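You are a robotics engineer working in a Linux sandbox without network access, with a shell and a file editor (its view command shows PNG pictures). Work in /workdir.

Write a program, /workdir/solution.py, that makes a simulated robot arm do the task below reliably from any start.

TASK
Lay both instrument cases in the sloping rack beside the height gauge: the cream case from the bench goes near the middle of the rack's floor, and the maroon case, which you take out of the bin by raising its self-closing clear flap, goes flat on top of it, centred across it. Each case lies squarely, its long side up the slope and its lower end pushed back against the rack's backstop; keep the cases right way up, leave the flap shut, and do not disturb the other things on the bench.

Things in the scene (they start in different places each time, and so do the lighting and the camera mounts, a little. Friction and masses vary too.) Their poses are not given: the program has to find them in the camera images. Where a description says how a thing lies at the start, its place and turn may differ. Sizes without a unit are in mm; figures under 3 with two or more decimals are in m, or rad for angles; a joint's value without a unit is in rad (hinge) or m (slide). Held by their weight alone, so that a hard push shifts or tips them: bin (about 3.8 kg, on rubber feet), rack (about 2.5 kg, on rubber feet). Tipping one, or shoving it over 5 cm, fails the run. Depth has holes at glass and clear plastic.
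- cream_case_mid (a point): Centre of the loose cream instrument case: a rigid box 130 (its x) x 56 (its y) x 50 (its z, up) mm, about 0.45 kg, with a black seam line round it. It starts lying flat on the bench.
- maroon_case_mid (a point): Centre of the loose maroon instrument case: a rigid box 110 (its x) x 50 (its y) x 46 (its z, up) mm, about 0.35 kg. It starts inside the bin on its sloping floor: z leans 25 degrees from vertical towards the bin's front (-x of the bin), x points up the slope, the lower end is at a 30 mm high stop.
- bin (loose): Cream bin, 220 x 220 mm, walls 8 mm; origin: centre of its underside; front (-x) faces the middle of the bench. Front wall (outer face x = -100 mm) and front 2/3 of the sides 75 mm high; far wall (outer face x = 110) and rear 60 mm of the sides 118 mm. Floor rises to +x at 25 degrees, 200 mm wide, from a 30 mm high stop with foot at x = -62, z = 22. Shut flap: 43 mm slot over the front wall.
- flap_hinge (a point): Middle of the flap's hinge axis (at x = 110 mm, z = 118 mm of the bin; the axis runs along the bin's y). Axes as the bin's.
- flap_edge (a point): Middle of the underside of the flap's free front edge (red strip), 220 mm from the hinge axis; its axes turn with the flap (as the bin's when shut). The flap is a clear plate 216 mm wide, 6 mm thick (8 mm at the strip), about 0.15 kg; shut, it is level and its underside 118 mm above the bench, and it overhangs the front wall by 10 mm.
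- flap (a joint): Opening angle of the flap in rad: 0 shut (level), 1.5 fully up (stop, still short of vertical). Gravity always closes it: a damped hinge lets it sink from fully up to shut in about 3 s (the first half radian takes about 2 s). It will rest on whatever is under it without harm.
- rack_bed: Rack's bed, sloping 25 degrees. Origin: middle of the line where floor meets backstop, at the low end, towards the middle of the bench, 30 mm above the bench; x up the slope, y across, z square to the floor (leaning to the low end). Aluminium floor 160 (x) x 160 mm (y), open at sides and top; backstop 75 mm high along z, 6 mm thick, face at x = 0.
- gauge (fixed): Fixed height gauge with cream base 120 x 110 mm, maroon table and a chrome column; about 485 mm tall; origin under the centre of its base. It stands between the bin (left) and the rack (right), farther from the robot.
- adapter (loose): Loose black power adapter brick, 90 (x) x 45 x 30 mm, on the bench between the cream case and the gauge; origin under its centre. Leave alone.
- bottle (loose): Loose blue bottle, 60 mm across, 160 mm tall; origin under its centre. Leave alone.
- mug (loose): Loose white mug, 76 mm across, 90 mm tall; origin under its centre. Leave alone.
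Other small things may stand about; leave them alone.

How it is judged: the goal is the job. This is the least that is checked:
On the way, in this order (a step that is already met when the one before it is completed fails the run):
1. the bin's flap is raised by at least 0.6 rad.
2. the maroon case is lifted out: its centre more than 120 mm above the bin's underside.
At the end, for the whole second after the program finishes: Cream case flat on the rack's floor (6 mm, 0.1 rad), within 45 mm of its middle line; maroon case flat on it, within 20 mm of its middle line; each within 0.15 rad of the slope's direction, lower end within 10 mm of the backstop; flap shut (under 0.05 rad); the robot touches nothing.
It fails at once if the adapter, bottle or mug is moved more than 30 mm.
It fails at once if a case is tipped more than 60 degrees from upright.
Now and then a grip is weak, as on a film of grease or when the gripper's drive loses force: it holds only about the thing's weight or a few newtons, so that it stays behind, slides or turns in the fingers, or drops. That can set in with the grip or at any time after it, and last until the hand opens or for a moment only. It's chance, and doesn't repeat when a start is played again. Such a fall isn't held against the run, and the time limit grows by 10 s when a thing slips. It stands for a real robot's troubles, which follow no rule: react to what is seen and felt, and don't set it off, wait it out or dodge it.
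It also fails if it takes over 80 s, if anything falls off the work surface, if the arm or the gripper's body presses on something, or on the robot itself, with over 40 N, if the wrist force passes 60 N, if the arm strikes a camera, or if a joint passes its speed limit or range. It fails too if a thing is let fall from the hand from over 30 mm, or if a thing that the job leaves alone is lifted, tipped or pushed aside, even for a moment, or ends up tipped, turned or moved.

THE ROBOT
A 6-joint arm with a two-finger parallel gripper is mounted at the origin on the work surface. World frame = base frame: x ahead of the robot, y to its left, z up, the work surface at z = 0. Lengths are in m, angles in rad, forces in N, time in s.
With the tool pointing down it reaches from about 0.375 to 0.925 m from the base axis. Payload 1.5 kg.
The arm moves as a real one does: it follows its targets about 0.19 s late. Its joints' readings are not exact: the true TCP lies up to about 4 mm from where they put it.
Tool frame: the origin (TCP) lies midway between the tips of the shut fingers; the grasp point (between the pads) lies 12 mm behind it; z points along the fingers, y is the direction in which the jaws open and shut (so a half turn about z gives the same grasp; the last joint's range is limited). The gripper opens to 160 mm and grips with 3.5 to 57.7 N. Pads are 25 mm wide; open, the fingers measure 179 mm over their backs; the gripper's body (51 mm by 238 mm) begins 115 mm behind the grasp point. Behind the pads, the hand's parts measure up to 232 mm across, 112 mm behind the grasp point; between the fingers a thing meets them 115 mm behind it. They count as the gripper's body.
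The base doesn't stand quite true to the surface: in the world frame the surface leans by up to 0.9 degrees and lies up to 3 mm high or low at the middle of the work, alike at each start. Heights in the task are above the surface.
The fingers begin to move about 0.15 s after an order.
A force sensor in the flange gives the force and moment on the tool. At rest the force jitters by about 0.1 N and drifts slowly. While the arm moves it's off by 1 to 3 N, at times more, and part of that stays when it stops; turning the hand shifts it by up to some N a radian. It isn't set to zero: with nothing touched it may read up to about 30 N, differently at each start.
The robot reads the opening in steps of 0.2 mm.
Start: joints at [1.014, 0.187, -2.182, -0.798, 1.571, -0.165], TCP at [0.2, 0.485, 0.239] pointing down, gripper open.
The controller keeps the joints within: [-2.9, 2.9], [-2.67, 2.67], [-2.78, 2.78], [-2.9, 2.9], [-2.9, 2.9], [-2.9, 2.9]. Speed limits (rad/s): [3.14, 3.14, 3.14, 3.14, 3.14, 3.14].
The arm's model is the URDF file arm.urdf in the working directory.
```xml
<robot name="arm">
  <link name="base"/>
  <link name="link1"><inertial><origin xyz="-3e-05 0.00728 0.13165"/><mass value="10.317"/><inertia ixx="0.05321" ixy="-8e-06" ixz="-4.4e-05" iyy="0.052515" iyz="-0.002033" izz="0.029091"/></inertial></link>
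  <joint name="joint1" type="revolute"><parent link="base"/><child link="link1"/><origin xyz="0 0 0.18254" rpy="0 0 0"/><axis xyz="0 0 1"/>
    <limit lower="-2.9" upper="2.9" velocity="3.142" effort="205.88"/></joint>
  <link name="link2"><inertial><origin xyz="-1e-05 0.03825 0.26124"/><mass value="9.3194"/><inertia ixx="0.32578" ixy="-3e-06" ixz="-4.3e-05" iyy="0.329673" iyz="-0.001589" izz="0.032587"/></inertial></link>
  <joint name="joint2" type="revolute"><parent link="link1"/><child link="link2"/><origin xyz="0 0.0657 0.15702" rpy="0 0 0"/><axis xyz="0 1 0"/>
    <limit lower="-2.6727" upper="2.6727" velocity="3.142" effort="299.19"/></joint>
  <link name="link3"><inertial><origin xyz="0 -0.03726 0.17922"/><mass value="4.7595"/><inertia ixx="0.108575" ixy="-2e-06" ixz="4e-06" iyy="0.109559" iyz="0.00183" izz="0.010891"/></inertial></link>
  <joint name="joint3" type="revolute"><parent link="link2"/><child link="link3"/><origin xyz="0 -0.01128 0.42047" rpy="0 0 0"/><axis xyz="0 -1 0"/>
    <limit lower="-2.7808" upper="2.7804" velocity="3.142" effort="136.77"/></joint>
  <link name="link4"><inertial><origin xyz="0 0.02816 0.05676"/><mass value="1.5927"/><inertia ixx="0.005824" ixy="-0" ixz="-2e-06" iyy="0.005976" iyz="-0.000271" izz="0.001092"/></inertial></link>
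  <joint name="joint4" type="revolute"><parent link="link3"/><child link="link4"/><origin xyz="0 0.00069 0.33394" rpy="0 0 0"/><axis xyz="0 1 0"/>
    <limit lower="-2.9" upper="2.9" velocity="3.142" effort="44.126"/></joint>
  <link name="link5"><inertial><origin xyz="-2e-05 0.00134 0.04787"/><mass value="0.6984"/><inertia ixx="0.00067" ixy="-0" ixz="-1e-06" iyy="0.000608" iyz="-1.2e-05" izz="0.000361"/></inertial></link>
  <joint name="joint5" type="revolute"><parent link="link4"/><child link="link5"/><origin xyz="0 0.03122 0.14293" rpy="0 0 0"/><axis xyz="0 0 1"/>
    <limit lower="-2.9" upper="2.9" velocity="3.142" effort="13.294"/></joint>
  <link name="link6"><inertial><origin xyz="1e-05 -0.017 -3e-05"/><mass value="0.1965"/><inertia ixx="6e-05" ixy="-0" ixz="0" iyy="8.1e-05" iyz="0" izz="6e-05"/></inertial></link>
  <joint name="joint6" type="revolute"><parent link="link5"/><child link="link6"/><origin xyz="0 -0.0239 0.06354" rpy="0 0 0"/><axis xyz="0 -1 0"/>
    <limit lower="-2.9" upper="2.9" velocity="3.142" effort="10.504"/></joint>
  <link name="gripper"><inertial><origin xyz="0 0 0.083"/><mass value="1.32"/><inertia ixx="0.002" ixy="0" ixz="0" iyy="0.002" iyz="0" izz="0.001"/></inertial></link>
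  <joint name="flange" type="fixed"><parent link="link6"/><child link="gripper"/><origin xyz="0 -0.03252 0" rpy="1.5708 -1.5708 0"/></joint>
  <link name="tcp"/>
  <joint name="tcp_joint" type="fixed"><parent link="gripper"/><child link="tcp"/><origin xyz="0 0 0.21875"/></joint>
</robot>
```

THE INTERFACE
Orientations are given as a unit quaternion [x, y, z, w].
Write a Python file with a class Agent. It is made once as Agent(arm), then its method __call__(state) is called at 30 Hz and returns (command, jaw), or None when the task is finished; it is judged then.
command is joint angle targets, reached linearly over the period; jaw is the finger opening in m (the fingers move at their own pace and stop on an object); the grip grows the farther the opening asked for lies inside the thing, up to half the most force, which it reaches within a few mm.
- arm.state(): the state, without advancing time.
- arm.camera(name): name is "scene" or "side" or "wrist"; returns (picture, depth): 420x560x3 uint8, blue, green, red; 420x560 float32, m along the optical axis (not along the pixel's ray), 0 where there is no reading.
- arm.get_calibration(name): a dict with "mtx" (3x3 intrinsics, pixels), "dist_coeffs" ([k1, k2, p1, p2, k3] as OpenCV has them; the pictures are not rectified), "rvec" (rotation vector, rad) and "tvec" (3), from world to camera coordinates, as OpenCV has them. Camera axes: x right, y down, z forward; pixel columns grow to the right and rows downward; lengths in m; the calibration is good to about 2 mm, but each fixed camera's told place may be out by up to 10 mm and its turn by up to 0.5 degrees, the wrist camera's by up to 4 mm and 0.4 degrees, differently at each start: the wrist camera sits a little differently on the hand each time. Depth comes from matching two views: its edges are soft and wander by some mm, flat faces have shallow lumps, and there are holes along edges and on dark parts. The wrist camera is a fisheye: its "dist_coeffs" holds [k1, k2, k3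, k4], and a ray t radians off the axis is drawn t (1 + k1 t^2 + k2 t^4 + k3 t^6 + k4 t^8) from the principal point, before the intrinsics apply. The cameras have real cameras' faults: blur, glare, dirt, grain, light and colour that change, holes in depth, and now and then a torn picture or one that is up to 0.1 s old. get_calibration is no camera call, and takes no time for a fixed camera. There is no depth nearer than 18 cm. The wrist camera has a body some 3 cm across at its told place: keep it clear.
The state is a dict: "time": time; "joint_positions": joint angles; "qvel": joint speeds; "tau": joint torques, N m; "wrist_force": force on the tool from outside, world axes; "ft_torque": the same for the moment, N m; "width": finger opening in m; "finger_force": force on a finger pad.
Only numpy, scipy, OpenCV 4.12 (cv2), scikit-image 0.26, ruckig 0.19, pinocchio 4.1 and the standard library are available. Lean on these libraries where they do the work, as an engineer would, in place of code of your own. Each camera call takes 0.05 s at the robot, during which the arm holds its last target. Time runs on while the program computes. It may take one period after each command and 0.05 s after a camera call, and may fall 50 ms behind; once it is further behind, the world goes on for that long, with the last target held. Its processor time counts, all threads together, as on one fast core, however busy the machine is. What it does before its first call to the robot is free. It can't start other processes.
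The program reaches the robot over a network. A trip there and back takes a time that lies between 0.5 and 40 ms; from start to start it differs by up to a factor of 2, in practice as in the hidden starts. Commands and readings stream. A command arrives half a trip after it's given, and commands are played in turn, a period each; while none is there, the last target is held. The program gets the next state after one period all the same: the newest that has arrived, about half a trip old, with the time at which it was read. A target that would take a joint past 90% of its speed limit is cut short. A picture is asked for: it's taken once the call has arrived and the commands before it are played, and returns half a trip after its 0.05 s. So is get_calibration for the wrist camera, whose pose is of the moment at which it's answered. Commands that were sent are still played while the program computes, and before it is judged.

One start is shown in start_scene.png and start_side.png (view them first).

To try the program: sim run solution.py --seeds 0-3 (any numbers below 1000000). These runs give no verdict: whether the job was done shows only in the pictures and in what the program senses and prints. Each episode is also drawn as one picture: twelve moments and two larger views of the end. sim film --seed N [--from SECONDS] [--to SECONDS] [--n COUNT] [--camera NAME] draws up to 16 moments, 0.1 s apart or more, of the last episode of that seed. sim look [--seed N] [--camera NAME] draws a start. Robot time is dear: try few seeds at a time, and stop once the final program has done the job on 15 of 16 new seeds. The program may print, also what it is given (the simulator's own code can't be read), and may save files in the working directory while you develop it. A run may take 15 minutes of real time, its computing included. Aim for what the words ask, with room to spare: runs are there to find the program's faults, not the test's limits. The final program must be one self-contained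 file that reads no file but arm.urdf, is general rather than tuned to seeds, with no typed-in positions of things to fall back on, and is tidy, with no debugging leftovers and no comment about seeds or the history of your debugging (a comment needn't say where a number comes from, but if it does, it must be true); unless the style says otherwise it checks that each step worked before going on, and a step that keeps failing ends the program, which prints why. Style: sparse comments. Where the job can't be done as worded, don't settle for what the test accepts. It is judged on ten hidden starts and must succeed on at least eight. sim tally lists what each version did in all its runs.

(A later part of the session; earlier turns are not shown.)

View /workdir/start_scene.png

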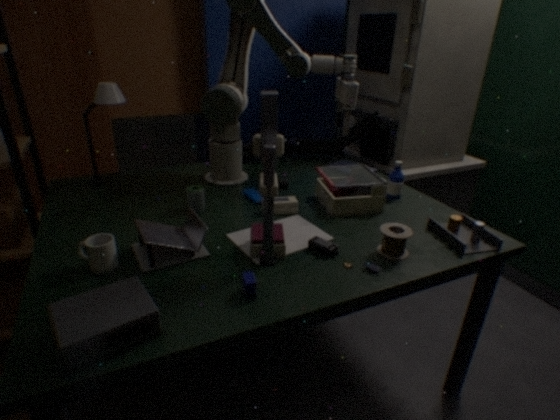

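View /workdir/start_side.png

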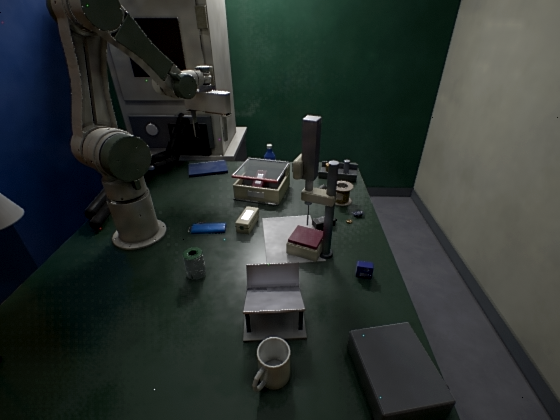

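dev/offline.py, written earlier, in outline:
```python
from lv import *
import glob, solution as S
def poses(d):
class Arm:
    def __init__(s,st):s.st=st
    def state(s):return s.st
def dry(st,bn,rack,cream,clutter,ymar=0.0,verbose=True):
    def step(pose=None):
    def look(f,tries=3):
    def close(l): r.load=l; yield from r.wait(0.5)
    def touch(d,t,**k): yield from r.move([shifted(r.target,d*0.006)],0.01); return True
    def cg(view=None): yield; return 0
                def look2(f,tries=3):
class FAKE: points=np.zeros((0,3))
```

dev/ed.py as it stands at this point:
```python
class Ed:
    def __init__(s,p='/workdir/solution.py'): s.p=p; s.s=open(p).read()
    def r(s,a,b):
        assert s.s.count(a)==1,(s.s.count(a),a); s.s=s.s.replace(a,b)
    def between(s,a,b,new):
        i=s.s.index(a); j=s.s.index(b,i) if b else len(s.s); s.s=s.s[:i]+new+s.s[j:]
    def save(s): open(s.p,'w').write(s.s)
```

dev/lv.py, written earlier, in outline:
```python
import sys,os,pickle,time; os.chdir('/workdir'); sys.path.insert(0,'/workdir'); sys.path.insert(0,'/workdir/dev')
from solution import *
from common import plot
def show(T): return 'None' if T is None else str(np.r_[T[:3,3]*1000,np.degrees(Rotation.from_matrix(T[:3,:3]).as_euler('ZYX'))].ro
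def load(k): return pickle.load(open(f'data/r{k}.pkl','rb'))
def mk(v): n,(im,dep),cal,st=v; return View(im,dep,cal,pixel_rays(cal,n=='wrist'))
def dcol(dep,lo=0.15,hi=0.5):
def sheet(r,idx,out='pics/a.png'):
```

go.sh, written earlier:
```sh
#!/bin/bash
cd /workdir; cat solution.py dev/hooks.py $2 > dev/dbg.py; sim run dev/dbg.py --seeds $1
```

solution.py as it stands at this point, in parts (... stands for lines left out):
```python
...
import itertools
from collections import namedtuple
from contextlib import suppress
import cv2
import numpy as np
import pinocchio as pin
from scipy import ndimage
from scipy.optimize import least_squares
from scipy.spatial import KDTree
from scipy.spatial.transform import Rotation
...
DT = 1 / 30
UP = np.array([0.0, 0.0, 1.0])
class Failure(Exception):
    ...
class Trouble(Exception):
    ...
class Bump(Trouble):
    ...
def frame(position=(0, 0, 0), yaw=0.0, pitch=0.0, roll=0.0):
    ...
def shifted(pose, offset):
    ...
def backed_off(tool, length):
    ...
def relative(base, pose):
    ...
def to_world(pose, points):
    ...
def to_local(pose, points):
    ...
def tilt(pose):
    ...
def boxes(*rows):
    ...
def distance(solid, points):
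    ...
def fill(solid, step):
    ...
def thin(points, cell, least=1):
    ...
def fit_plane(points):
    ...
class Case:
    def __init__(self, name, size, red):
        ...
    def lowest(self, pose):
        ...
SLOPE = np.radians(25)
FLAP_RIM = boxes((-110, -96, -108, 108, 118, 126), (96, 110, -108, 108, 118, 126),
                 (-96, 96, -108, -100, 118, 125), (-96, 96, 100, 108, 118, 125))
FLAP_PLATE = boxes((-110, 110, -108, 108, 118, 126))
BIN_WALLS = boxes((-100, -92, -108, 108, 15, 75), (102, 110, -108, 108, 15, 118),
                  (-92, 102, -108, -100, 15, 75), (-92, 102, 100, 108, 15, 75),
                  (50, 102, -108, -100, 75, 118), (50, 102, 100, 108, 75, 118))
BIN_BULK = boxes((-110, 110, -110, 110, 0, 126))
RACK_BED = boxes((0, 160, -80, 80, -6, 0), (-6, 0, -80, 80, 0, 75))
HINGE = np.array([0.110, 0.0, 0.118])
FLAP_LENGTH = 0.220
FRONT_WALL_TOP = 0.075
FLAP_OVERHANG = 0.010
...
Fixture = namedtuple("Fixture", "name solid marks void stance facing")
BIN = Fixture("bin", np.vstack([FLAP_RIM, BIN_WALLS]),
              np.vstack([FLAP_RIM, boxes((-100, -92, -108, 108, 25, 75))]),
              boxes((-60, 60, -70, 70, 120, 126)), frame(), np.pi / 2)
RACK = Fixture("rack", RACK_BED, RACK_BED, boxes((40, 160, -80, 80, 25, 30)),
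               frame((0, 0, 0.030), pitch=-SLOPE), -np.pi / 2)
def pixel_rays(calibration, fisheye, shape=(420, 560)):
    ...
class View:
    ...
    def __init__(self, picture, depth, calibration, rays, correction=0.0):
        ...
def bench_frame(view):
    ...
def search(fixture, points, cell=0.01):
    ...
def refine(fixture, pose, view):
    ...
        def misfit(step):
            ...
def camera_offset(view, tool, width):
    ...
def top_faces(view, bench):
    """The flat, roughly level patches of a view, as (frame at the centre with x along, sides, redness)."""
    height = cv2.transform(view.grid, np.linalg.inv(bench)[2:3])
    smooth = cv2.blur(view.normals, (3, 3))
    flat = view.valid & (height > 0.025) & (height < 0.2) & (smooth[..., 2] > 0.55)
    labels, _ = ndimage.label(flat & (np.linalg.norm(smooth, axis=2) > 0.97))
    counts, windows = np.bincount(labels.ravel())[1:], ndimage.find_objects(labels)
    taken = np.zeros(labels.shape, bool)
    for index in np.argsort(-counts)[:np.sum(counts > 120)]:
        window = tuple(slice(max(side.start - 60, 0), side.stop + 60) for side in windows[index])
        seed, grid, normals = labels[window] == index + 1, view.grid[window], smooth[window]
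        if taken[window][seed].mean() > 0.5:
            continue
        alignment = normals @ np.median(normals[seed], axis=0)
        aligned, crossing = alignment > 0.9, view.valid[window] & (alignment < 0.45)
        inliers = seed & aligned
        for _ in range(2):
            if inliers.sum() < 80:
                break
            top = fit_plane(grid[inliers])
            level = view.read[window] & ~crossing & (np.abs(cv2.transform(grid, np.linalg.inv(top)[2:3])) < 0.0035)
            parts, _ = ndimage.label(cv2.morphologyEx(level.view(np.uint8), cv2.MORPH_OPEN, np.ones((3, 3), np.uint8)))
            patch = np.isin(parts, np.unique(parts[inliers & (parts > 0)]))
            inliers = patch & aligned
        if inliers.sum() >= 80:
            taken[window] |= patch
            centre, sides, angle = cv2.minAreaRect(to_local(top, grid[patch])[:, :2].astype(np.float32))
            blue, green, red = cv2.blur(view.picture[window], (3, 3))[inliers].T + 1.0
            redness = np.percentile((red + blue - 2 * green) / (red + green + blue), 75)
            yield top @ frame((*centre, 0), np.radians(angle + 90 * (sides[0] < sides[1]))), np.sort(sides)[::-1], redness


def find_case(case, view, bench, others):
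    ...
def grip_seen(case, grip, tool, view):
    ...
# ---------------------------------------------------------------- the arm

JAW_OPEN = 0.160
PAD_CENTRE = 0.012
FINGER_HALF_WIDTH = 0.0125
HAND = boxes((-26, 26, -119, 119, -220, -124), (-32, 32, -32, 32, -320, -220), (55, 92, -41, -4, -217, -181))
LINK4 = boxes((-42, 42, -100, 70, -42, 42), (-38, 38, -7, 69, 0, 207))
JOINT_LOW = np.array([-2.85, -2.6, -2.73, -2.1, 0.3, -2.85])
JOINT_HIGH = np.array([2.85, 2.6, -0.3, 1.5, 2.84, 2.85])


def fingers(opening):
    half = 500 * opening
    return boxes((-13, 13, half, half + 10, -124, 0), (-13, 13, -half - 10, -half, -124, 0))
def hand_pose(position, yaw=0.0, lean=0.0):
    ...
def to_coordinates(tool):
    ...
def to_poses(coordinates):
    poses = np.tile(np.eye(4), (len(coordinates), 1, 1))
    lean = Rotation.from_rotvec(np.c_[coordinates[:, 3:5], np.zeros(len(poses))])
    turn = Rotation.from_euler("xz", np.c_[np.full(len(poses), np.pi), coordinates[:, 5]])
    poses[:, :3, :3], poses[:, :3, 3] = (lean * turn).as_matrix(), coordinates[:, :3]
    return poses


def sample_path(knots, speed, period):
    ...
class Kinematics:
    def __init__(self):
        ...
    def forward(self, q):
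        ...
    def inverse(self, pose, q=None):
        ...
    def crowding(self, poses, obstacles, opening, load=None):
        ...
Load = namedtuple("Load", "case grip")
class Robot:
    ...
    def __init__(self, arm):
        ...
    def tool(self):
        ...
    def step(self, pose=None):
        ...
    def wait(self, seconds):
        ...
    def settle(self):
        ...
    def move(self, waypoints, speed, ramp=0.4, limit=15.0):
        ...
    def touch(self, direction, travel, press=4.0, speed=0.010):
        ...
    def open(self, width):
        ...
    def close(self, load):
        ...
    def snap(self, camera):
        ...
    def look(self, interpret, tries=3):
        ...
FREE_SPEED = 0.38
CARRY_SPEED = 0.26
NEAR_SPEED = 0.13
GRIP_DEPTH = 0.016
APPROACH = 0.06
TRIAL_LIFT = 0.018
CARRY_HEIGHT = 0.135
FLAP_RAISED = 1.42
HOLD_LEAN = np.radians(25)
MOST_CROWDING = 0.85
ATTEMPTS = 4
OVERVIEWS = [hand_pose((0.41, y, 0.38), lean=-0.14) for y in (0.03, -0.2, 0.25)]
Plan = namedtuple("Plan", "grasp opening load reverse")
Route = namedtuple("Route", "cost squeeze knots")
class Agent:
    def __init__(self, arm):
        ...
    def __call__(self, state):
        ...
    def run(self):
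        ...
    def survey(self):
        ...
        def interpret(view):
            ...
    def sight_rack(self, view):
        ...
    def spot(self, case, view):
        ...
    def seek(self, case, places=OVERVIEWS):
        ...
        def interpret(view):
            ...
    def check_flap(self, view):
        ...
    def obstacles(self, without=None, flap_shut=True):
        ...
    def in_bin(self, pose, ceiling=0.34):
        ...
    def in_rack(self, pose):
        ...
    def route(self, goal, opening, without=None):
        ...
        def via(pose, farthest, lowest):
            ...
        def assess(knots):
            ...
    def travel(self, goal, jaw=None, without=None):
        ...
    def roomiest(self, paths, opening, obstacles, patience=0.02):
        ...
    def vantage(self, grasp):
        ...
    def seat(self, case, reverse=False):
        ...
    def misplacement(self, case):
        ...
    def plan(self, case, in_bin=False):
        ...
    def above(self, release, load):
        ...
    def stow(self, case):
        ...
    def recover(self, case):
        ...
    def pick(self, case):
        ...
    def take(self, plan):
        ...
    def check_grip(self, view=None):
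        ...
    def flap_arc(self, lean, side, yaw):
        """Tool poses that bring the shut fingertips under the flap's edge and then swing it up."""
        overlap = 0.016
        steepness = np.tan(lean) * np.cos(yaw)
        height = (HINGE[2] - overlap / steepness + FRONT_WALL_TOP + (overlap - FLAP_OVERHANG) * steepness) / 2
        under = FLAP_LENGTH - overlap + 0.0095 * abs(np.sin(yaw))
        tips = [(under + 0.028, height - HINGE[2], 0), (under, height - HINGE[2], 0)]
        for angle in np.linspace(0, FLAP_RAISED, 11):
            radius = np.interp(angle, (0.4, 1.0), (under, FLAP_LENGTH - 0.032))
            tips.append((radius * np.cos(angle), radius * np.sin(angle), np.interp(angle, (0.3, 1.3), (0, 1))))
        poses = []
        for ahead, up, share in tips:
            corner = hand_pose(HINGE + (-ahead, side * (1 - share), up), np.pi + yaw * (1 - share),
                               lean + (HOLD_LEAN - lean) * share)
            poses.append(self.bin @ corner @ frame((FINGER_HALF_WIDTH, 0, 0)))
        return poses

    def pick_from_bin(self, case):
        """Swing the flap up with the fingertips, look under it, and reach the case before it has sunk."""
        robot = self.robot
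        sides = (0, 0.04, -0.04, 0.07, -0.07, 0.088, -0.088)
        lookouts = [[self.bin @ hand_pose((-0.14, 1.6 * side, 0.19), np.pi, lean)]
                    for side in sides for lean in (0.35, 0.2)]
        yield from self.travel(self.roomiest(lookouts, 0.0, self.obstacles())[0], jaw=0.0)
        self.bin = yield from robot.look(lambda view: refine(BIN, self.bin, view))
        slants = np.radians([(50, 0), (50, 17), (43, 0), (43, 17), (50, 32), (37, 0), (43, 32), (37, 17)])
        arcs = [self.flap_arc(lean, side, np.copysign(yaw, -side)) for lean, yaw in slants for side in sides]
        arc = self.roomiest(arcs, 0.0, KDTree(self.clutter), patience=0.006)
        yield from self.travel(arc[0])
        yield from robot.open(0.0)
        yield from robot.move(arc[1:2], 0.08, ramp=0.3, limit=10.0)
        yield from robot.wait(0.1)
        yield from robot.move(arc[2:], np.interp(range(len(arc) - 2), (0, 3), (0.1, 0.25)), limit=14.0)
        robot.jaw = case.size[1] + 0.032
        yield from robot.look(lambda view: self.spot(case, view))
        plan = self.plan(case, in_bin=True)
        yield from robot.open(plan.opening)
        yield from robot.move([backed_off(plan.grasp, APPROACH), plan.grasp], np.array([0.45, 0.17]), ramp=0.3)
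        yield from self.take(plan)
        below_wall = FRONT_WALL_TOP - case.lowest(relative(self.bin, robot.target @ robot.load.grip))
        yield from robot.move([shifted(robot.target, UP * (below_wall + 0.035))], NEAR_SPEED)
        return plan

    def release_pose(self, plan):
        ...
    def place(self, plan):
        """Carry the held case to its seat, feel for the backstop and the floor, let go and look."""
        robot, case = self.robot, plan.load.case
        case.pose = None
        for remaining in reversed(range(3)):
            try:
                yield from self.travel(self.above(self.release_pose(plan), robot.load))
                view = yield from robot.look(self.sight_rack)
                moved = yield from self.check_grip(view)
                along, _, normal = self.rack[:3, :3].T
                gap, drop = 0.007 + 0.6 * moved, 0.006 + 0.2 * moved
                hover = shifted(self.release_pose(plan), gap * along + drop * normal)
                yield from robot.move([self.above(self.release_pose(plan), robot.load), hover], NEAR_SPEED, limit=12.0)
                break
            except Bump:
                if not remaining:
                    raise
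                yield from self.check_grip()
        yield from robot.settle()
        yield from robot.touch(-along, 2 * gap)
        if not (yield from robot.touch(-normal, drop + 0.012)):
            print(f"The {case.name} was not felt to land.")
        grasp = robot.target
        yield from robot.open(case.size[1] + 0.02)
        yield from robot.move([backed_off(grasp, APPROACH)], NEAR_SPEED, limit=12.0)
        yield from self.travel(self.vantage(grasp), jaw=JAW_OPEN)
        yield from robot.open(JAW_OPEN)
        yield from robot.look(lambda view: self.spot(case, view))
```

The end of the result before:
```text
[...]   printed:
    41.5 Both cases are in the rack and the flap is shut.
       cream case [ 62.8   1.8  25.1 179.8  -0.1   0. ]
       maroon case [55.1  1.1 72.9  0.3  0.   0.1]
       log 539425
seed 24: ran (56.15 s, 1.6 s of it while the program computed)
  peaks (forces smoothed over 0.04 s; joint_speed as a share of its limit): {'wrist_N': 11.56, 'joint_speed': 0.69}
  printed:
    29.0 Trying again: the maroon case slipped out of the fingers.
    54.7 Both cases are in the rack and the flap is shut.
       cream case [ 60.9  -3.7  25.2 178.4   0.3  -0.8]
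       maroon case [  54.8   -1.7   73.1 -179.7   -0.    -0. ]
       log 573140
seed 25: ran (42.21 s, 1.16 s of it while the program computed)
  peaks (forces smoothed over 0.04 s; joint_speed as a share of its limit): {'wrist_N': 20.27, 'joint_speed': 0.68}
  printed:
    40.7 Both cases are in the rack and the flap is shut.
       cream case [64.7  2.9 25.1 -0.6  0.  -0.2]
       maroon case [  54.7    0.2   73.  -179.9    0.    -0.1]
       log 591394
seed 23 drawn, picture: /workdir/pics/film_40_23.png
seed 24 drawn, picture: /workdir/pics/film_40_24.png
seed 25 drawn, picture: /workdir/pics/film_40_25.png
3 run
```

```bash
cd /workdir/dev; cat > t8.py <<'E'
from offline import *
import solution as S
r=load(572231);m=r['model'];A=Agent(Arm(r['log'][0][0]));A.bin,A.rack,A.bench,A.clutter=m['bin'],m['rack'],m['bench'],m['clutter']
K=A.robot.kinematics;print(show(A.bin))
S.JOINT_LOW[:]=-9;S.JOINT_HIGH[:]=9
P=A.clutter
for lean in (50,43,37,30):
  for yaw in (0,-17,-32,-45,-60,-75,-90):
      side=0.088
      arc=A.flap_arc(np.radians(lean),side,np.radians(yaw));q=K.inverse(arc[0])
      if q is None: continue
      d=distance(HAND,to_local(arc[0],P));j4=K.data.oMi[4].translation.copy()
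      print('  ',lean,yaw,q.round(2),j4.round(2),A.crowding(arc,KDTree(P),0)[:7].round(2),P[d.argmin()].round(3),to_local(arc[0],P[d.argmin()]).round(3))
sheet(r,[3,8])
E
python3 t8.py; grep -n -B12 -A12 '>>> Try' ../data/r573140.txt | cut -c1-200
```

View /workdir/pics/a.png

```text
[623.1 216.6   6.1  90.8   0.5  -1.1]
   50 0 [-0.38  0.66 -2.19 -0.87  2.35  0.99] [ 0.35 -0.08  0.35] [1.   1.   1.   1.   0.89 1.   1.  ] [ 0.65  -0.094  0.216] [ 0.023 -0.115 -0.219]
   50 -17 [-0.42  0.81 -2.43 -1.53  2.43  1.36] [ 0.27 -0.06  0.3 ] [0.75 0.83 0.83 0.81 1.   1.   0.71] [ 0.612 -0.08   0.25 ] [-0.034 -0.125 -0.206]
   50 -32 [-0.43  1.12 -2.53 -2.23  2.44  1.75] [ 0.22 -0.04  0.23] [0.   0.   0.   0.09 0.49 0.97 1.  ] [ 0.609 -0.065  0.247] [-0.065 -0.146 -0.166]
   50 -45 [-0.4   1.37 -2.51 -2.74  2.37  2.11] [ 0.19 -0.02  0.18] [0.12 0.19 0.21 0.22 0.21 0.32 0.68] [ 0.615 -0.057  0.238] [-0.089 -0.161 -0.126]
   50 -60 [-0.32  1.55 -2.43 -3.08  2.19  2.5 ] [ 0.18 -0.    0.13] [0.54 0.54 0.54 0.55 0.54 0.01 0.01] [ 0.576 -0.058  0.072] [ 0.029 -0.144 -0.017]
   50 -75 [-0.19  1.64 -2.34 -3.24  1.92  2.83] [0.18 0.02 0.09] [0.63 0.56 0.49 0.49 0.47 0.13 0.  ] [0.327 0.031 0.021] [ 0.167  0.005 -0.132]
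   43 0 [-0.35  0.65 -2.24 -1.02  2.26  1.1 ] [ 0.34 -0.06  0.35] [1.   1.   1.   0.99 0.9  1.   1.  ] [ 0.652 -0.039  0.251] [-0.017 -0.118 -0.203]
   43 -17 [-0.38  0.79 -2.43 -1.58  2.32  1.44] [ 0.27 -0.05  0.3 ] [1.   0.83 0.83 0.96 1.   1.   0.36] [ 0.609 -0.065  0.247] [-0.019 -0.118 -0.197]
   43 -32 [-0.38  1.03 -2.53 -2.17  2.31  1.8 ] [ 0.23 -0.03  0.25] [0.15 0.   0.16 0.57 0.63 0.97 0.65] [ 0.609 -0.065  0.247] [-0.047 -0.146 -0.173]
   43 -45 [-0.35  1.25 -2.54 -2.61  2.24  2.12] [ 0.2  -0.02  0.21] [0.   0.   0.   0.   0.   0.32 0.61] [ 0.615 -0.057  0.238] [-0.076 -0.161 -0.136]
   43 -60 [-0.28  1.43 -2.49 -2.94  2.09  2.48] [0.19 0.   0.16] [0.41 0.25 0.34 0.34 0.31 0.   0.01] [ 0.615 -0.057  0.238] [-0.112 -0.166 -0.111]
   43 -75 [-0.16  1.54 -2.41 -3.1   1.86  2.81] [0.18 0.03 0.12] [0.49 0.37 0.39 0.4  0.37 0.   0.  ] [0.336 0.031 0.02 ] [ 0.171  0.003 -0.108]
   37 0 [-0.31  0.64 -2.26 -1.12  2.18  1.18] [ 0.33 -0.05  0.35] [1.   1.   1.   0.64 0.75 1.   1.  ] [ 0.652 -0.039  0.251] [ 0.003 -0.118 -0.205]
   37 -17 [-0.33  0.77 -2.43 -1.61  2.21  1.51] [ 0.28 -0.04  0.31] [1.   0.83 0.73 0.95 1.   0.81 0.33] [ 0.609 -0.065  0.247] [ 0.    -0.118 -0.199]
   37 -32 [-0.33  0.96 -2.52 -2.09  2.2   1.84] [ 0.24 -0.02  0.27] [0.31 0.   0.53 0.71 0.63 0.94 0.26] [ 0.609 -0.065  0.247] [-0.03  -0.146 -0.178]
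   37 -45 [-0.3   1.15 -2.55 -2.48  2.13  2.14] [ 0.21 -0.01  0.23] [0.   0.   0.   0.   0.03 0.32 0.4 ] [ 0.609 -0.065  0.247] [-0.061 -0.162 -0.158]
   37 -60 [-0.23  1.32 -2.53 -2.79  2.    2.48] [0.2  0.01 0.19] [0.15 0.04 0.09 0.1  0.08 0.   0.  ] [ 0.615 -0.057  0.238] [-0.102 -0.166 -0.124]
   37 -75 [-0.13  1.45 -2.46 -2.96  1.81  2.81] [0.19 0.03 0.15] [0.23 0.14 0.16 0.16 0.14 0.   0.  ] [ 0.573 -0.048  0.071] [-0.017 -0.138 -0.006]
   30 0 [-0.26  0.64 -2.28 -1.22  2.07  1.26] [ 0.33 -0.03  0.35] [1.   0.89 0.62 0.56 0.84 1.   0.7 ] [ 0.647 -0.033  0.255] [ 0.019 -0.113 -0.205]
   30 -17 [-0.28  0.74 -2.42 -1.61  2.09  1.58] [ 0.28 -0.02  0.32] [1.   0.66 0.42 1.   0.89 0.23 0.26] [ 0.609 -0.065  0.247] [ 0.022 -0.118 -0.199]
   30 -32 [-0.27  0.88 -2.5  -1.99  2.07  1.89] [ 0.25 -0.01  0.28] [0.32 0.   0.62 0.71 0.63 0.7  0.  ] [ 0.609 -0.065  0.247] [-0.01  -0.146 -0.182]
   30 -45 [-0.24  1.03 -2.54 -2.3   2.01  2.16] [0.23 0.   0.25] [0.   0.   0.08 0.15 0.04 0.32 0.1 ] [ 0.609 -0.065  0.247] [-0.044 -0.162 -0.167]
   30 -60 [-0.19  1.18 -2.54 -2.58  1.9   2.49] [0.21 0.02 0.22] [0. 0. 0. 0. 0. 0. 0.] [ 0.609 -0.065  0.247] [-0.087 -0.17  -0.152]
   30 -75 [-0.1   1.33 -2.48 -2.75  1.75  2.81] [0.21 0.03 0.18] [0. 0. 0. 0. 0. 0. 0.] [ 0.575 -0.05   0.072] [-0.024 -0.14  -0.018]
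20- 18.0 spot cpu=0.04 cream case [ 542.7 -259.    86.6   87.2   25.5   -1.4] in rack [  65.     0.3   25.2 -179.9   -0.     0. ] in bin [-550.3 -196.9   82.6    5.5   25.5   -0.3]
21-  8.6- 18.0 place 
22- 18.0 roomiest cpu=0.00 [1]
23- 18.0 route cpu=0.03 [ 470. -212.  183.] [436. -19. 187.] [402. 174. 191.] [402. 174. 191.]
24- 20.2 roomiest cpu=0.01 [7]
25- 20.2 route cpu=0.02 [402. 174. 191.] [405. 178. 138.] [408. 182.  84.] [408. 182.  84.]
26- 24.4 spot cpu=0.02 maroon case [401.1 296.   66.4  82.1 -24.7  -1.1] in rack [-437.3 -164.   247.1  171.2  -49.9    4.5] in bin [-20.1  20.7  67.1  -0.5 -25.2   0.2]
27- 24.4 plan cpu=0.01 [ 401.1  295.7   61.1  -98.2   12.7 -179. ] open 0.082 grip [ -1.5  -0.   -5.2 180.   12.  180. ] rev True
28- 26.1- 26.6 close 0.0499 28.8
29- 27.2- 27.5 check_grip 0.0006 [ -1.5  -0.   -5.2 180.   12.  180. ]
30- 18.0- 28.6 pick_from_bin 
31- 28.6 route cpu=0.05 [384. 178. 229.] [452. -35. 230.] [ 520. -247.  232.] [ 542. -247.  182.]
32: 29.0 >>> Trying again: the maroon case slipped out of the fingers.
33- 30.1 route cpu=0.02 [384. 178. 206.] [397. 104. 293.] [410.  30. 380.] [410.  30. 380.]
34- 32.0 sight_rack cpu=0.02 [ 545.7 -211.1   36.9  -91.4  -25.1    0.6]
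35- 32.0 spot cpu=0.04 cream case [ 542.2 -255.2   85.4  -92.1  -25.3    1.8] in rack [60.6 -2.2 25.2 -0.6 -0.2  0.9] in bin [-546.4 -196.3   77.4 -173.5  -24.7    0.5]
36- 32.2 sight_rack cpu=0.02 [ 546.7 -210.6   37.1  -91.   -24.9    0.4]
37- 32.2 spot cpu=0.04 cream case [ 542.  -255.3   85.5   87.3   25.2   -2. ] in rack [ 60.9  -3.7  25.2 178.4   0.3  -0.8] in bin [-546.4 -196.2   77.5    5.8   24.6   -0.7]
38- 29.0- 32.2 recover 
39- 32.2 roomiest cpu=0.00 [1]
40- 32.2 route cpu=0.02 [410.  30. 380.] [406. 103. 285.] [402. 176. 191.] [402. 176. 191.]
41- 34.2 roomiest cpu=0.01 [7]
42- 34.2 route cpu=0.03 [402. 176. 191.] [406. 178. 137.] [410. 181.  84.] [410. 181.  84.]
43- 38.4 spot cpu=0.03 maroon case [401.5 296.1  66.6  81.8 -24.7  -0.7] in rack [-445.1 -152.2  239.8  169.5  -49.2    4.6] in bin [-19.7  22.8  67.1  -0.6 -25.    0.6]
44- 38.4 plan cpu=0.01 [ 401.6  295.8   61.2  -98.4   12.7 -179.3] open 0.082 grip [ -1.5  -0.   -5.2 180.   12.  180. ] rev True
```

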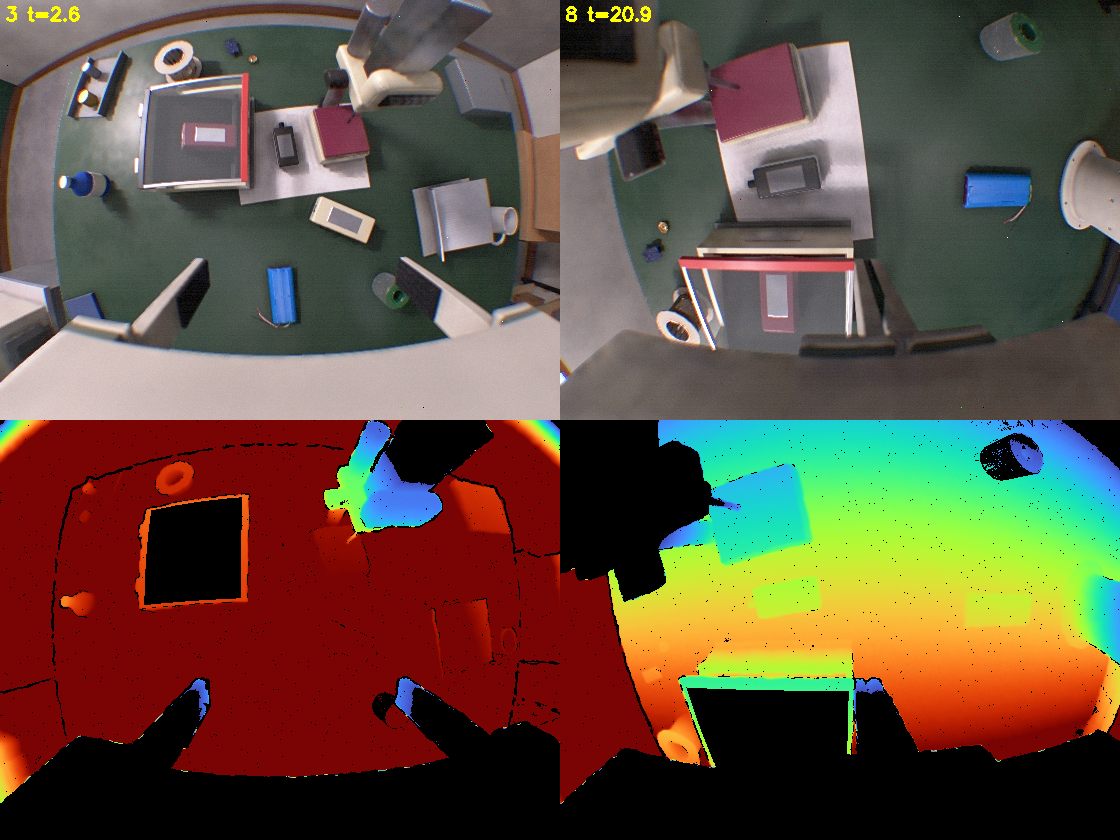

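```bash
cd /workdir; python3 - <<'E'
import sys; sys.path.insert(0,'dev')
from ed import Ed
e=Ed()
e.r("-2.73, -2.1, 0.3","-2.73, -2.55, 0.3")
e.between("        tips = [(under + 0.028","        return poses\n\n    def pick_from_bin",'''        tips = [(under + 0.028, height - HINGE[2], 0), (under, height - HINGE[2], 0)]
        for angle in np.linspace(0, FLAP_RAISED, 11):
            radius = np.interp(angle, (0.4, 1.0), (under, FLAP_LENGTH - 0.032))
            tips.append((radius * np.cos(angle), radius * np.sin(angle), angle))
        poses = []
        for ahead, up, angle in tips:
            aside = np.interp(angle, (0.6, FLAP_RAISED), (1, 0))
            corner = hand_pose(HINGE + (-ahead, side * aside, up), np.pi + yaw * aside,
                               np.interp(angle, (0.15, 1.0), (lean, HOLD_LEAN)))
            poses.append(self.bin @ corner @ frame((FINGER_HALF_WIDTH, 0, 0)))
''')
e.r("(43, 32), (37, 17)])","(43, 32), (37, 17), (48, 40)])")
e.save()
E
cd dev; python3 t8.py | grep -E '  (50|43) -(17|32|45)' | cut -c1-130; python3 -c "
from lv import *
traces(load(591394))"; OMP_NUM_THREADS=1 python3 offline.py | cut -c1-60 | awk '{print $1,$2,$4,$6,$7}' | paste - - -
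```

View /workdir/pics/b.png

```text
   50 -17 [-0.42  0.81 -2.43 -1.53  2.43  1.36] [ 0.27 -0.06  0.3 ] [0.75 0.83 0.83 0.81 1.   1.   0.47] [ 0.612 -0.08   0.25 ] [-
   50 -32 [-0.43  1.12 -2.53 -2.23  2.44  1.75] [ 0.22 -0.04  0.23] [0.   0.   0.   0.09 0.59 0.48 0.21] [ 0.609 -0.065  0.247] [-
   50 -45 [-0.4   1.37 -2.51 -2.74  2.37  2.11] [ 0.19 -0.02  0.18] [0.12 0.19 0.21 0.22 0.04 0.   0.  ] [ 0.615 -0.057  0.238] [-
   43 -17 [-0.38  0.79 -2.43 -1.58  2.32  1.44] [ 0.27 -0.05  0.3 ] [1.   0.83 0.83 0.96 1.   1.   0.15] [ 0.609 -0.065  0.247] [-
   43 -32 [-0.38  1.03 -2.53 -2.17  2.31  1.8 ] [ 0.23 -0.03  0.25] [0.15 0.   0.16 0.57 0.63 0.48 0.14] [ 0.609 -0.065  0.247] [-
   43 -45 [-0.35  1.25 -2.54 -2.61  2.24  2.12] [ 0.2  -0.02  0.21] [0. 0. 0. 0. 0. 0. 0.] [ 0.615 -0.057  0.238] [-0.076 -0.161 -
f539425 ok 0.022 pick cream	f551603 ok 0.039 place cream	f551960 ok 0.034 pick cream
f555185 ok 0.036 pick maroon	f556511 ok 0.045 pick cream	f557120 ok 0.027 place maroon
f565569 FAIL maroon there is	f567553 ok 0.047 place maroon	f570607 ok 0.037 place maroon
f571380 ok 0.038 pick maroon	f571916 ok 0.032 place maroon	f572147 ok 0.022 pick cream
f572231 ok 0.034 pick maroon	f573140 ok 0.032 place cream	f576068 ok 0.034 place cream
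f579907 ok 0.033 place cream	f580597 ok 0.031 place maroon	f580860 ok 0.024 pick maroon
f588475 ok 0.031 pick maroon	f591394 ok 0.051 place cream	g0.pkl ok 0.030 place maroon
g1.pkl ok 0.043 place cream	g2.pkl ok 0.028 place maroon	g3.pkl ok 0.032 home qv
g4.pkl ok 0.039 place cream	g5.pkl ok 0.050 place maroon
```

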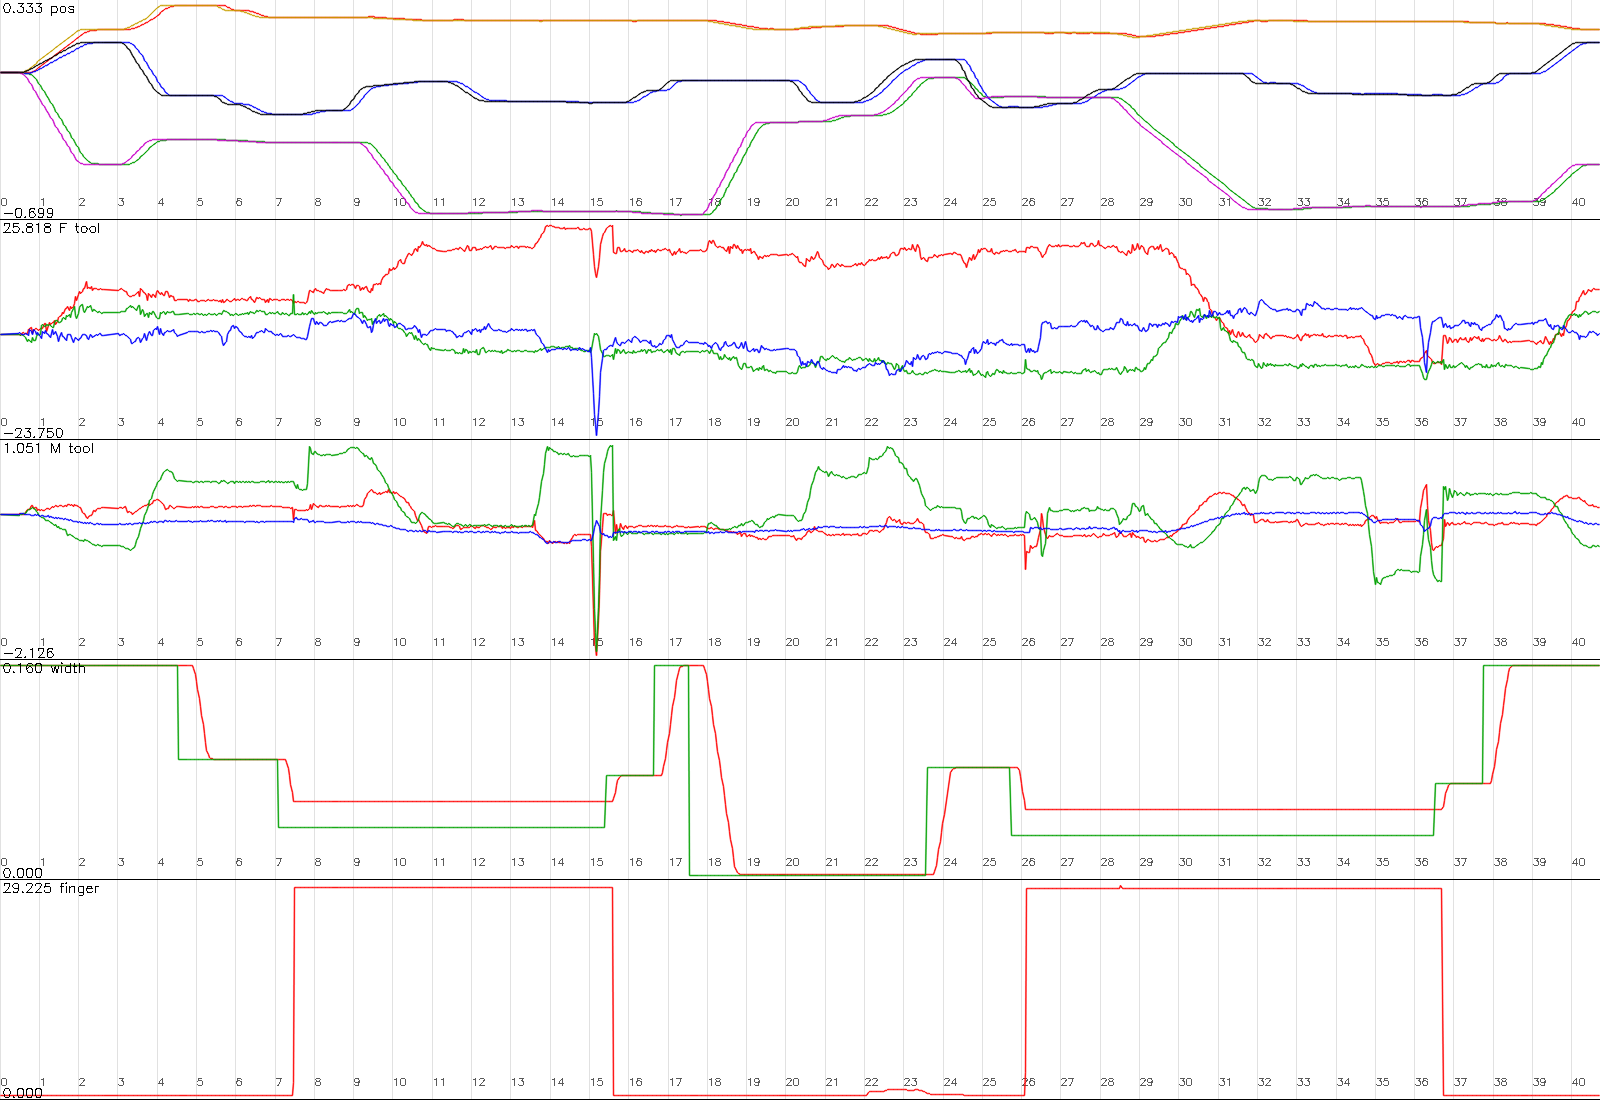

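```bash
cd /workdir; sed -i 's/robot.touch(-normal, drop + 0.012))/robot.touch(-normal, drop + 0.012, speed=0.007))/' solution.py; cd dev; mkdir -p ../data/old; mv ../data/r* ../data/old/; ./go.sh 14-14; ./go.sh 100-105 | grep -v drawn
```

```text
seed 14: ran (44.1 s, 1.23 s of it while the program computed)
  peaks (forces smoothed over 0.04 s; joint_speed as a share of its limit): {'wrist_N': 8.11, 'joint_speed': 0.74}
  printed:
    42.6 Both cases are in the rack and the flap is shut.
       cream case [  62.2    2.2   25.2 -179.6   -0.    -0.1]
       maroon case [  54.4   -1.2   73.1 -179.4   -0.     0.1]
       log 572231
seed 14 drawn, picture: /workdir/pics/film_41_14.png
1 run
seed 100: ran (44.58 s, 1.11 s of it while the program computed)
  peaks (forces smoothed over 0.04 s; joint_speed as a share of its limit): {'wrist_N': 8.27, 'joint_speed': 0.7}
  printed:
    43.1 Both cases are in the rack and the flap is shut.
       cream case [62.1  2.  25.2 -0.1  0.1 -0. ]
       maroon case [55.2  6.6 73.   0.4  0.   0.1]
       log 572622
seed 101: ran (40.95 s, 1.23 s of it while the program computed)
  peaks (forces smoothed over 0.04 s; joint_speed as a share of its limit): {'wrist_N': 10.21, 'joint_speed': 0.58}
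  printed:
    39.5 Both cases are in the rack and the flap is shut.
       cream case [65.  -1.2 25.3 -0.4 -0.  -0. ]
       maroon case [  56.    -3.7   73.3 -179.5   -0.1    0.2]
       log 583944
seed 102: ran (43.52 s, 1.35 s of it while the program computed)
  peaks (forces smoothed over 0.04 s; joint_speed as a share of its limit): {'wrist_N': 12.33, 'joint_speed': 0.78}
  printed:
    38.9 Trying again: the maroon case is not to be seen.
    42.1 Both cases are in the rack and the flap is shut.
       cream case [65.1  0.8 25.3 -0.6 -0.   0.2]
       maroon case [52.5  3.  73.3 -0.6 -0.1  0.2]
       log 550667
seed 103: ran (41.83 s, 1.06 s of it while the program computed)
  peaks (forces smoothed over 0.04 s; joint_speed as a share of its limit): {'wrist_N': 7.71, 'joint_speed': 0.56}
  printed:
    40.4 Both cases are in the rack and the flap is shut.
       cream case [  62.8    0.2   25.4 -179.    -0.    -0.1]
       maroon case [56.4 -0.9 73.3 -0.3  0.  -0.1]
       log 548532
seed 104: ran (43.1 s, 1.0 s of it while the program computed)
  peaks (forces smoothed over 0.04 s; joint_speed as a share of its limit): {'wrist_N': 7.89, 'joint_speed': 0.7}
  printed:
    41.6 Both cases are in the rack and the flap is shut.
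       cream case [62.1  3.3 25.3  0.3  0.1  0.1]
       maroon case [  56.2    4.3   73.2 -179.8   -0.     0.1]
       log 571797
seed 105: ran (45.17 s, 1.11 s of it while the program computed)
  peaks (forces smoothed over 0.04 s; joint_speed as a share of its limit): {'wrist_N': 12.61, 'joint_speed': 0.54}
  printed:
    40.4 Trying again: the maroon case is not to be seen.
    43.7 Both cases are in the rack and the flap is shut.
       cream case [  64.7    1.5   25.1 -179.6   -0.    -0.1]
       maroon case [  52.1   -2.5   72.7 -179.9   -0.3    0.5]
       log 559773
6 run
```

```bash
cd /workdir/dev; python3 -c "
from lv import *
ims=[]
for k,t0,t1 in ((550667,38,39),(559773,39.5,40.5)):
 r=load(k);b=r['model']['bench']
 idx=[i for i,v in enumerate(r['views']) if t0<v[3]['time']<t1]
 for i in idx[:2]:
  for top,(l,w),red in top_faces(mk(r['views'][i]),b):
    if 0.05<l<0.17 and top[2,3]>0.1: print(i,show(top),round(l,4),round(w,4),round(red,2))
 v=r['views'][idx[0]];ims.append(np.hstack([v[1][0],dcol(v[1][1],0.25,0.4)]))
cv2.imwrite('pics/a.png',np.vstack(ims))
"; grep -B6 '>>> Try' ../data/r550667.txt ../data/r559773.txt | cut -c1-220; grep -A8 'pick_from' ../data/r572622.txt
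```

View /workdir/pics/a.png

```text
12 [ 506.2 -201.5  142.8   99.8   25.6   -0.9] 0.1111 0.0476 0.13
12 [ 518.8 -279.5  129.5 -170.8    0.6   24.9] 0.0533 0.0223 -0.01
13 [ 506.1 -204.4  143.9  100.7   25.6   -0.8] 0.1055 0.048 0.13
13 [ 518.7 -278.5  128.6    9.1   -1.   -24.1] 0.0538 0.025 -0.01
12 [ 525.6 -239.   149.2  -81.   -25.6    1. ] 0.1084 0.0474 0.1
12 [ 536.9 -316.6  136.     9.6   -1.1  -23.6] 0.0511 0.0206 -0.03
13 [ 526.  -239.7  149.5  -80.6  -25.7    0.9] 0.1072 0.0476 0.1
13 [ 537.6 -316.2  135.9   10.    -1.3  -24.3] 0.0528 0.0194 -0.03
../data/r550667.txt- 32.0 sight_rack cpu=0.02 [ 502.7 -193.9   32.5  -80.3  -25.8    0.9]
../data/r550667.txt- 32.0- 32.0 check_grip 0.0011 [  1.8  -0.   -9.4 180.  -34.3 180. ]
../data/r550667.txt- 33.3- 35.0 touch True [ 504.2 -204.2  118. ]
../data/r550667.txt- 35.0- 36.4 touch True [ 504.6 -206.2  113.8]
../data/r550667.txt- 37.6 roomiest cpu=0.00 [0]
../data/r550667.txt- 37.6 route cpu=0.01 [ 505. -215.  173.] [ 506. -219.  198.] [ 506. -222.  223.] [ 506. -222.  223.]
../data/r550667.txt: 38.9 >>> Trying again: the maroon case is not to be seen.
--
../data/r559773.txt- 32.6 sight_rack cpu=0.02 [ 525.5 -230.3   38.4  -80.9  -25.7    1.1]
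../data/r559773.txt- 32.6- 32.6 check_grip 0.0017 [  1.5  -0.   -5.2   0.   12.  180. ]
../data/r559773.txt- 33.9- 36.0 touch True [ 527.1 -239.6  125.8]
../data/r559773.txt- 36.0- 37.9 touch True [ 527.8 -242.8  119.1]
../data/r559773.txt- 39.1 roomiest cpu=0.00 [0]
../data/r559773.txt- 39.1 route cpu=0.02 [ 520. -229.  190.] [ 520. -223.  208.] [ 520. -217.  226.] [ 522. -217.  226.]
../data/r559773.txt: 40.4 >>> Trying again: the maroon case is not to be seen.
 18.0- 29.6 pick_from_bin 
 29.6 route cpu=0.07 [470.  68. 174.] [470. -92. 179.] [ 470. -252.  184.] [ 632. -252.  184.]
 34.6 sight_rack cpu=0.02 [ 621.3 -221.9   39.8  -71.9  -26.     1.1]
 34.6- 34.6 check_grip 0.0003 [ -1.5  -0.   -5.2 180.   12.  180. ]
 35.8- 37.3 touch True [ 626.4 -235.9  129.8]
 37.3- 38.9 touch True [ 627.4 -238.4  124.3]
 40.2 roomiest cpu=0.00 [0]
 40.2 route cpu=0.03 [ 622. -225.  183.] [ 619. -219.  207.] [ 617. -214.  231.] [ 617. -214.  231.]
 41.1 sight_rack cpu=0.02 [ 617.8 -222.2   39.9  -72.   -25.9    1.2]
```

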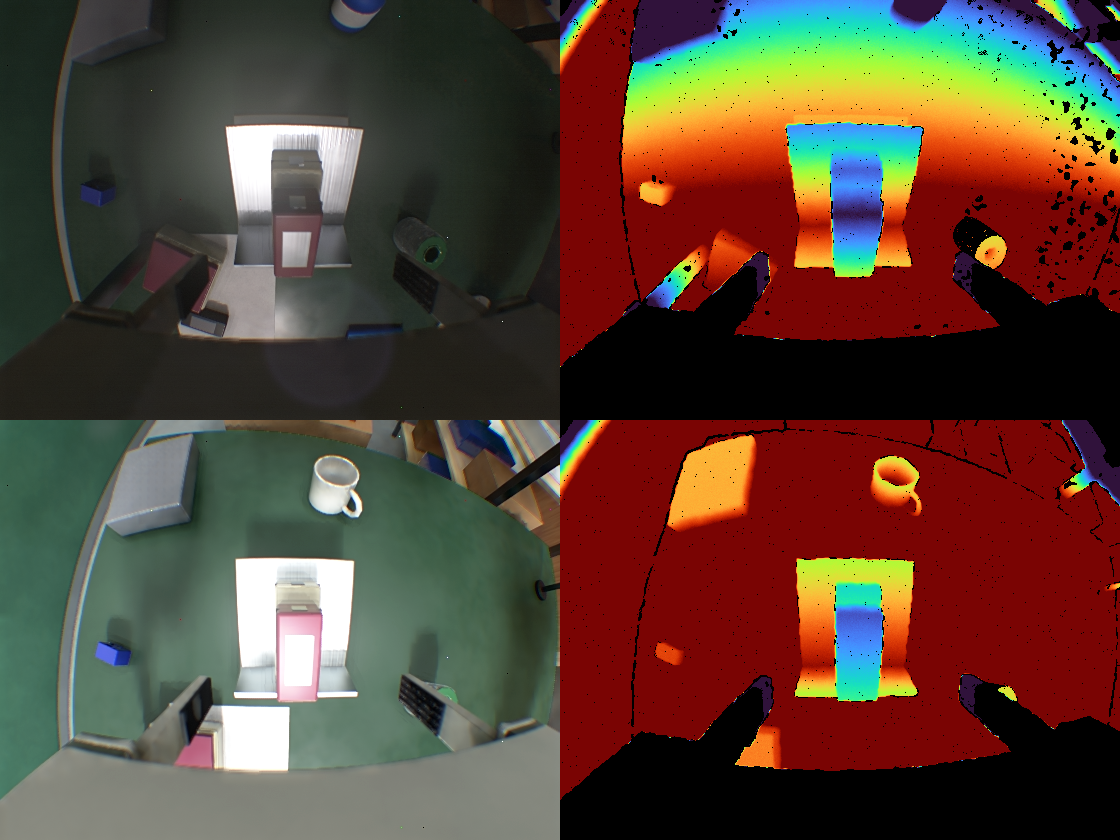

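```bash
cd /workdir/dev; sed 's/redness = np.percentile((red + blue - 2 \* green) \/ (red + green + blue), 75)/redness = np.percentile((red + blue - 2 * green) \/ (red + green + blue), (15,75,90))/' ../solution.py > sol2.py; python3 -c "
from lv import *
import sol2,glob
C=[];M=[]
for f in glob.glob('data/r*.pkl')+glob.glob('data/old/r*.pkl'):
 r=pickle.load(open(f,'rb'));b=r['model']['bench']
 for i,v in enumerate(r['views'][3:]):
  for top,(l,w),red in sol2.top_faces(mk(v),b):
    if top[0,3]>0.68: continue
    if abs(l-.128)<.007 and abs(w-.054)<.005: C.append((*red,red[2]-red[0],l,w))
    elif abs(l-.108)<.007 and abs(w-.048)<.005: M.append((*red,red[2]-red[0],l,w))
for X in C,M: print(len(X));print(np.percentile(X,(0,2,10,50,90,98,100),axis=0).round(3))
"
```

```text
62
[[-0.05  -0.009 -0.006  0.     0.121  0.049]
 [-0.047 -0.007 -0.004  0.     0.121  0.049]
 [-0.026  0.     0.     0.011  0.123  0.052]
 [-0.003  0.02   0.026  0.04   0.128  0.054]
 [ 0.005  0.043  0.049  0.047  0.13   0.056]
 [ 0.037  0.048  0.052  0.053  0.131  0.057]
 [ 0.038  0.048  0.053  0.063  0.131  0.057]]
52
[[-0.009  0.025  0.027  0.027  0.102  0.044]
 [-0.008  0.045  0.053  0.057  0.103  0.045]
 [-0.003  0.093  0.131  0.131  0.105  0.046]
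 [ 0.008  0.265  0.303  0.293  0.107  0.048]
 [ 0.026  0.318  0.347  0.335  0.108  0.05 ]
 [ 0.04   0.344  0.377  0.353  0.111  0.053]
 [ 0.043  0.362  0.387  0.379  0.114  0.053]]
```

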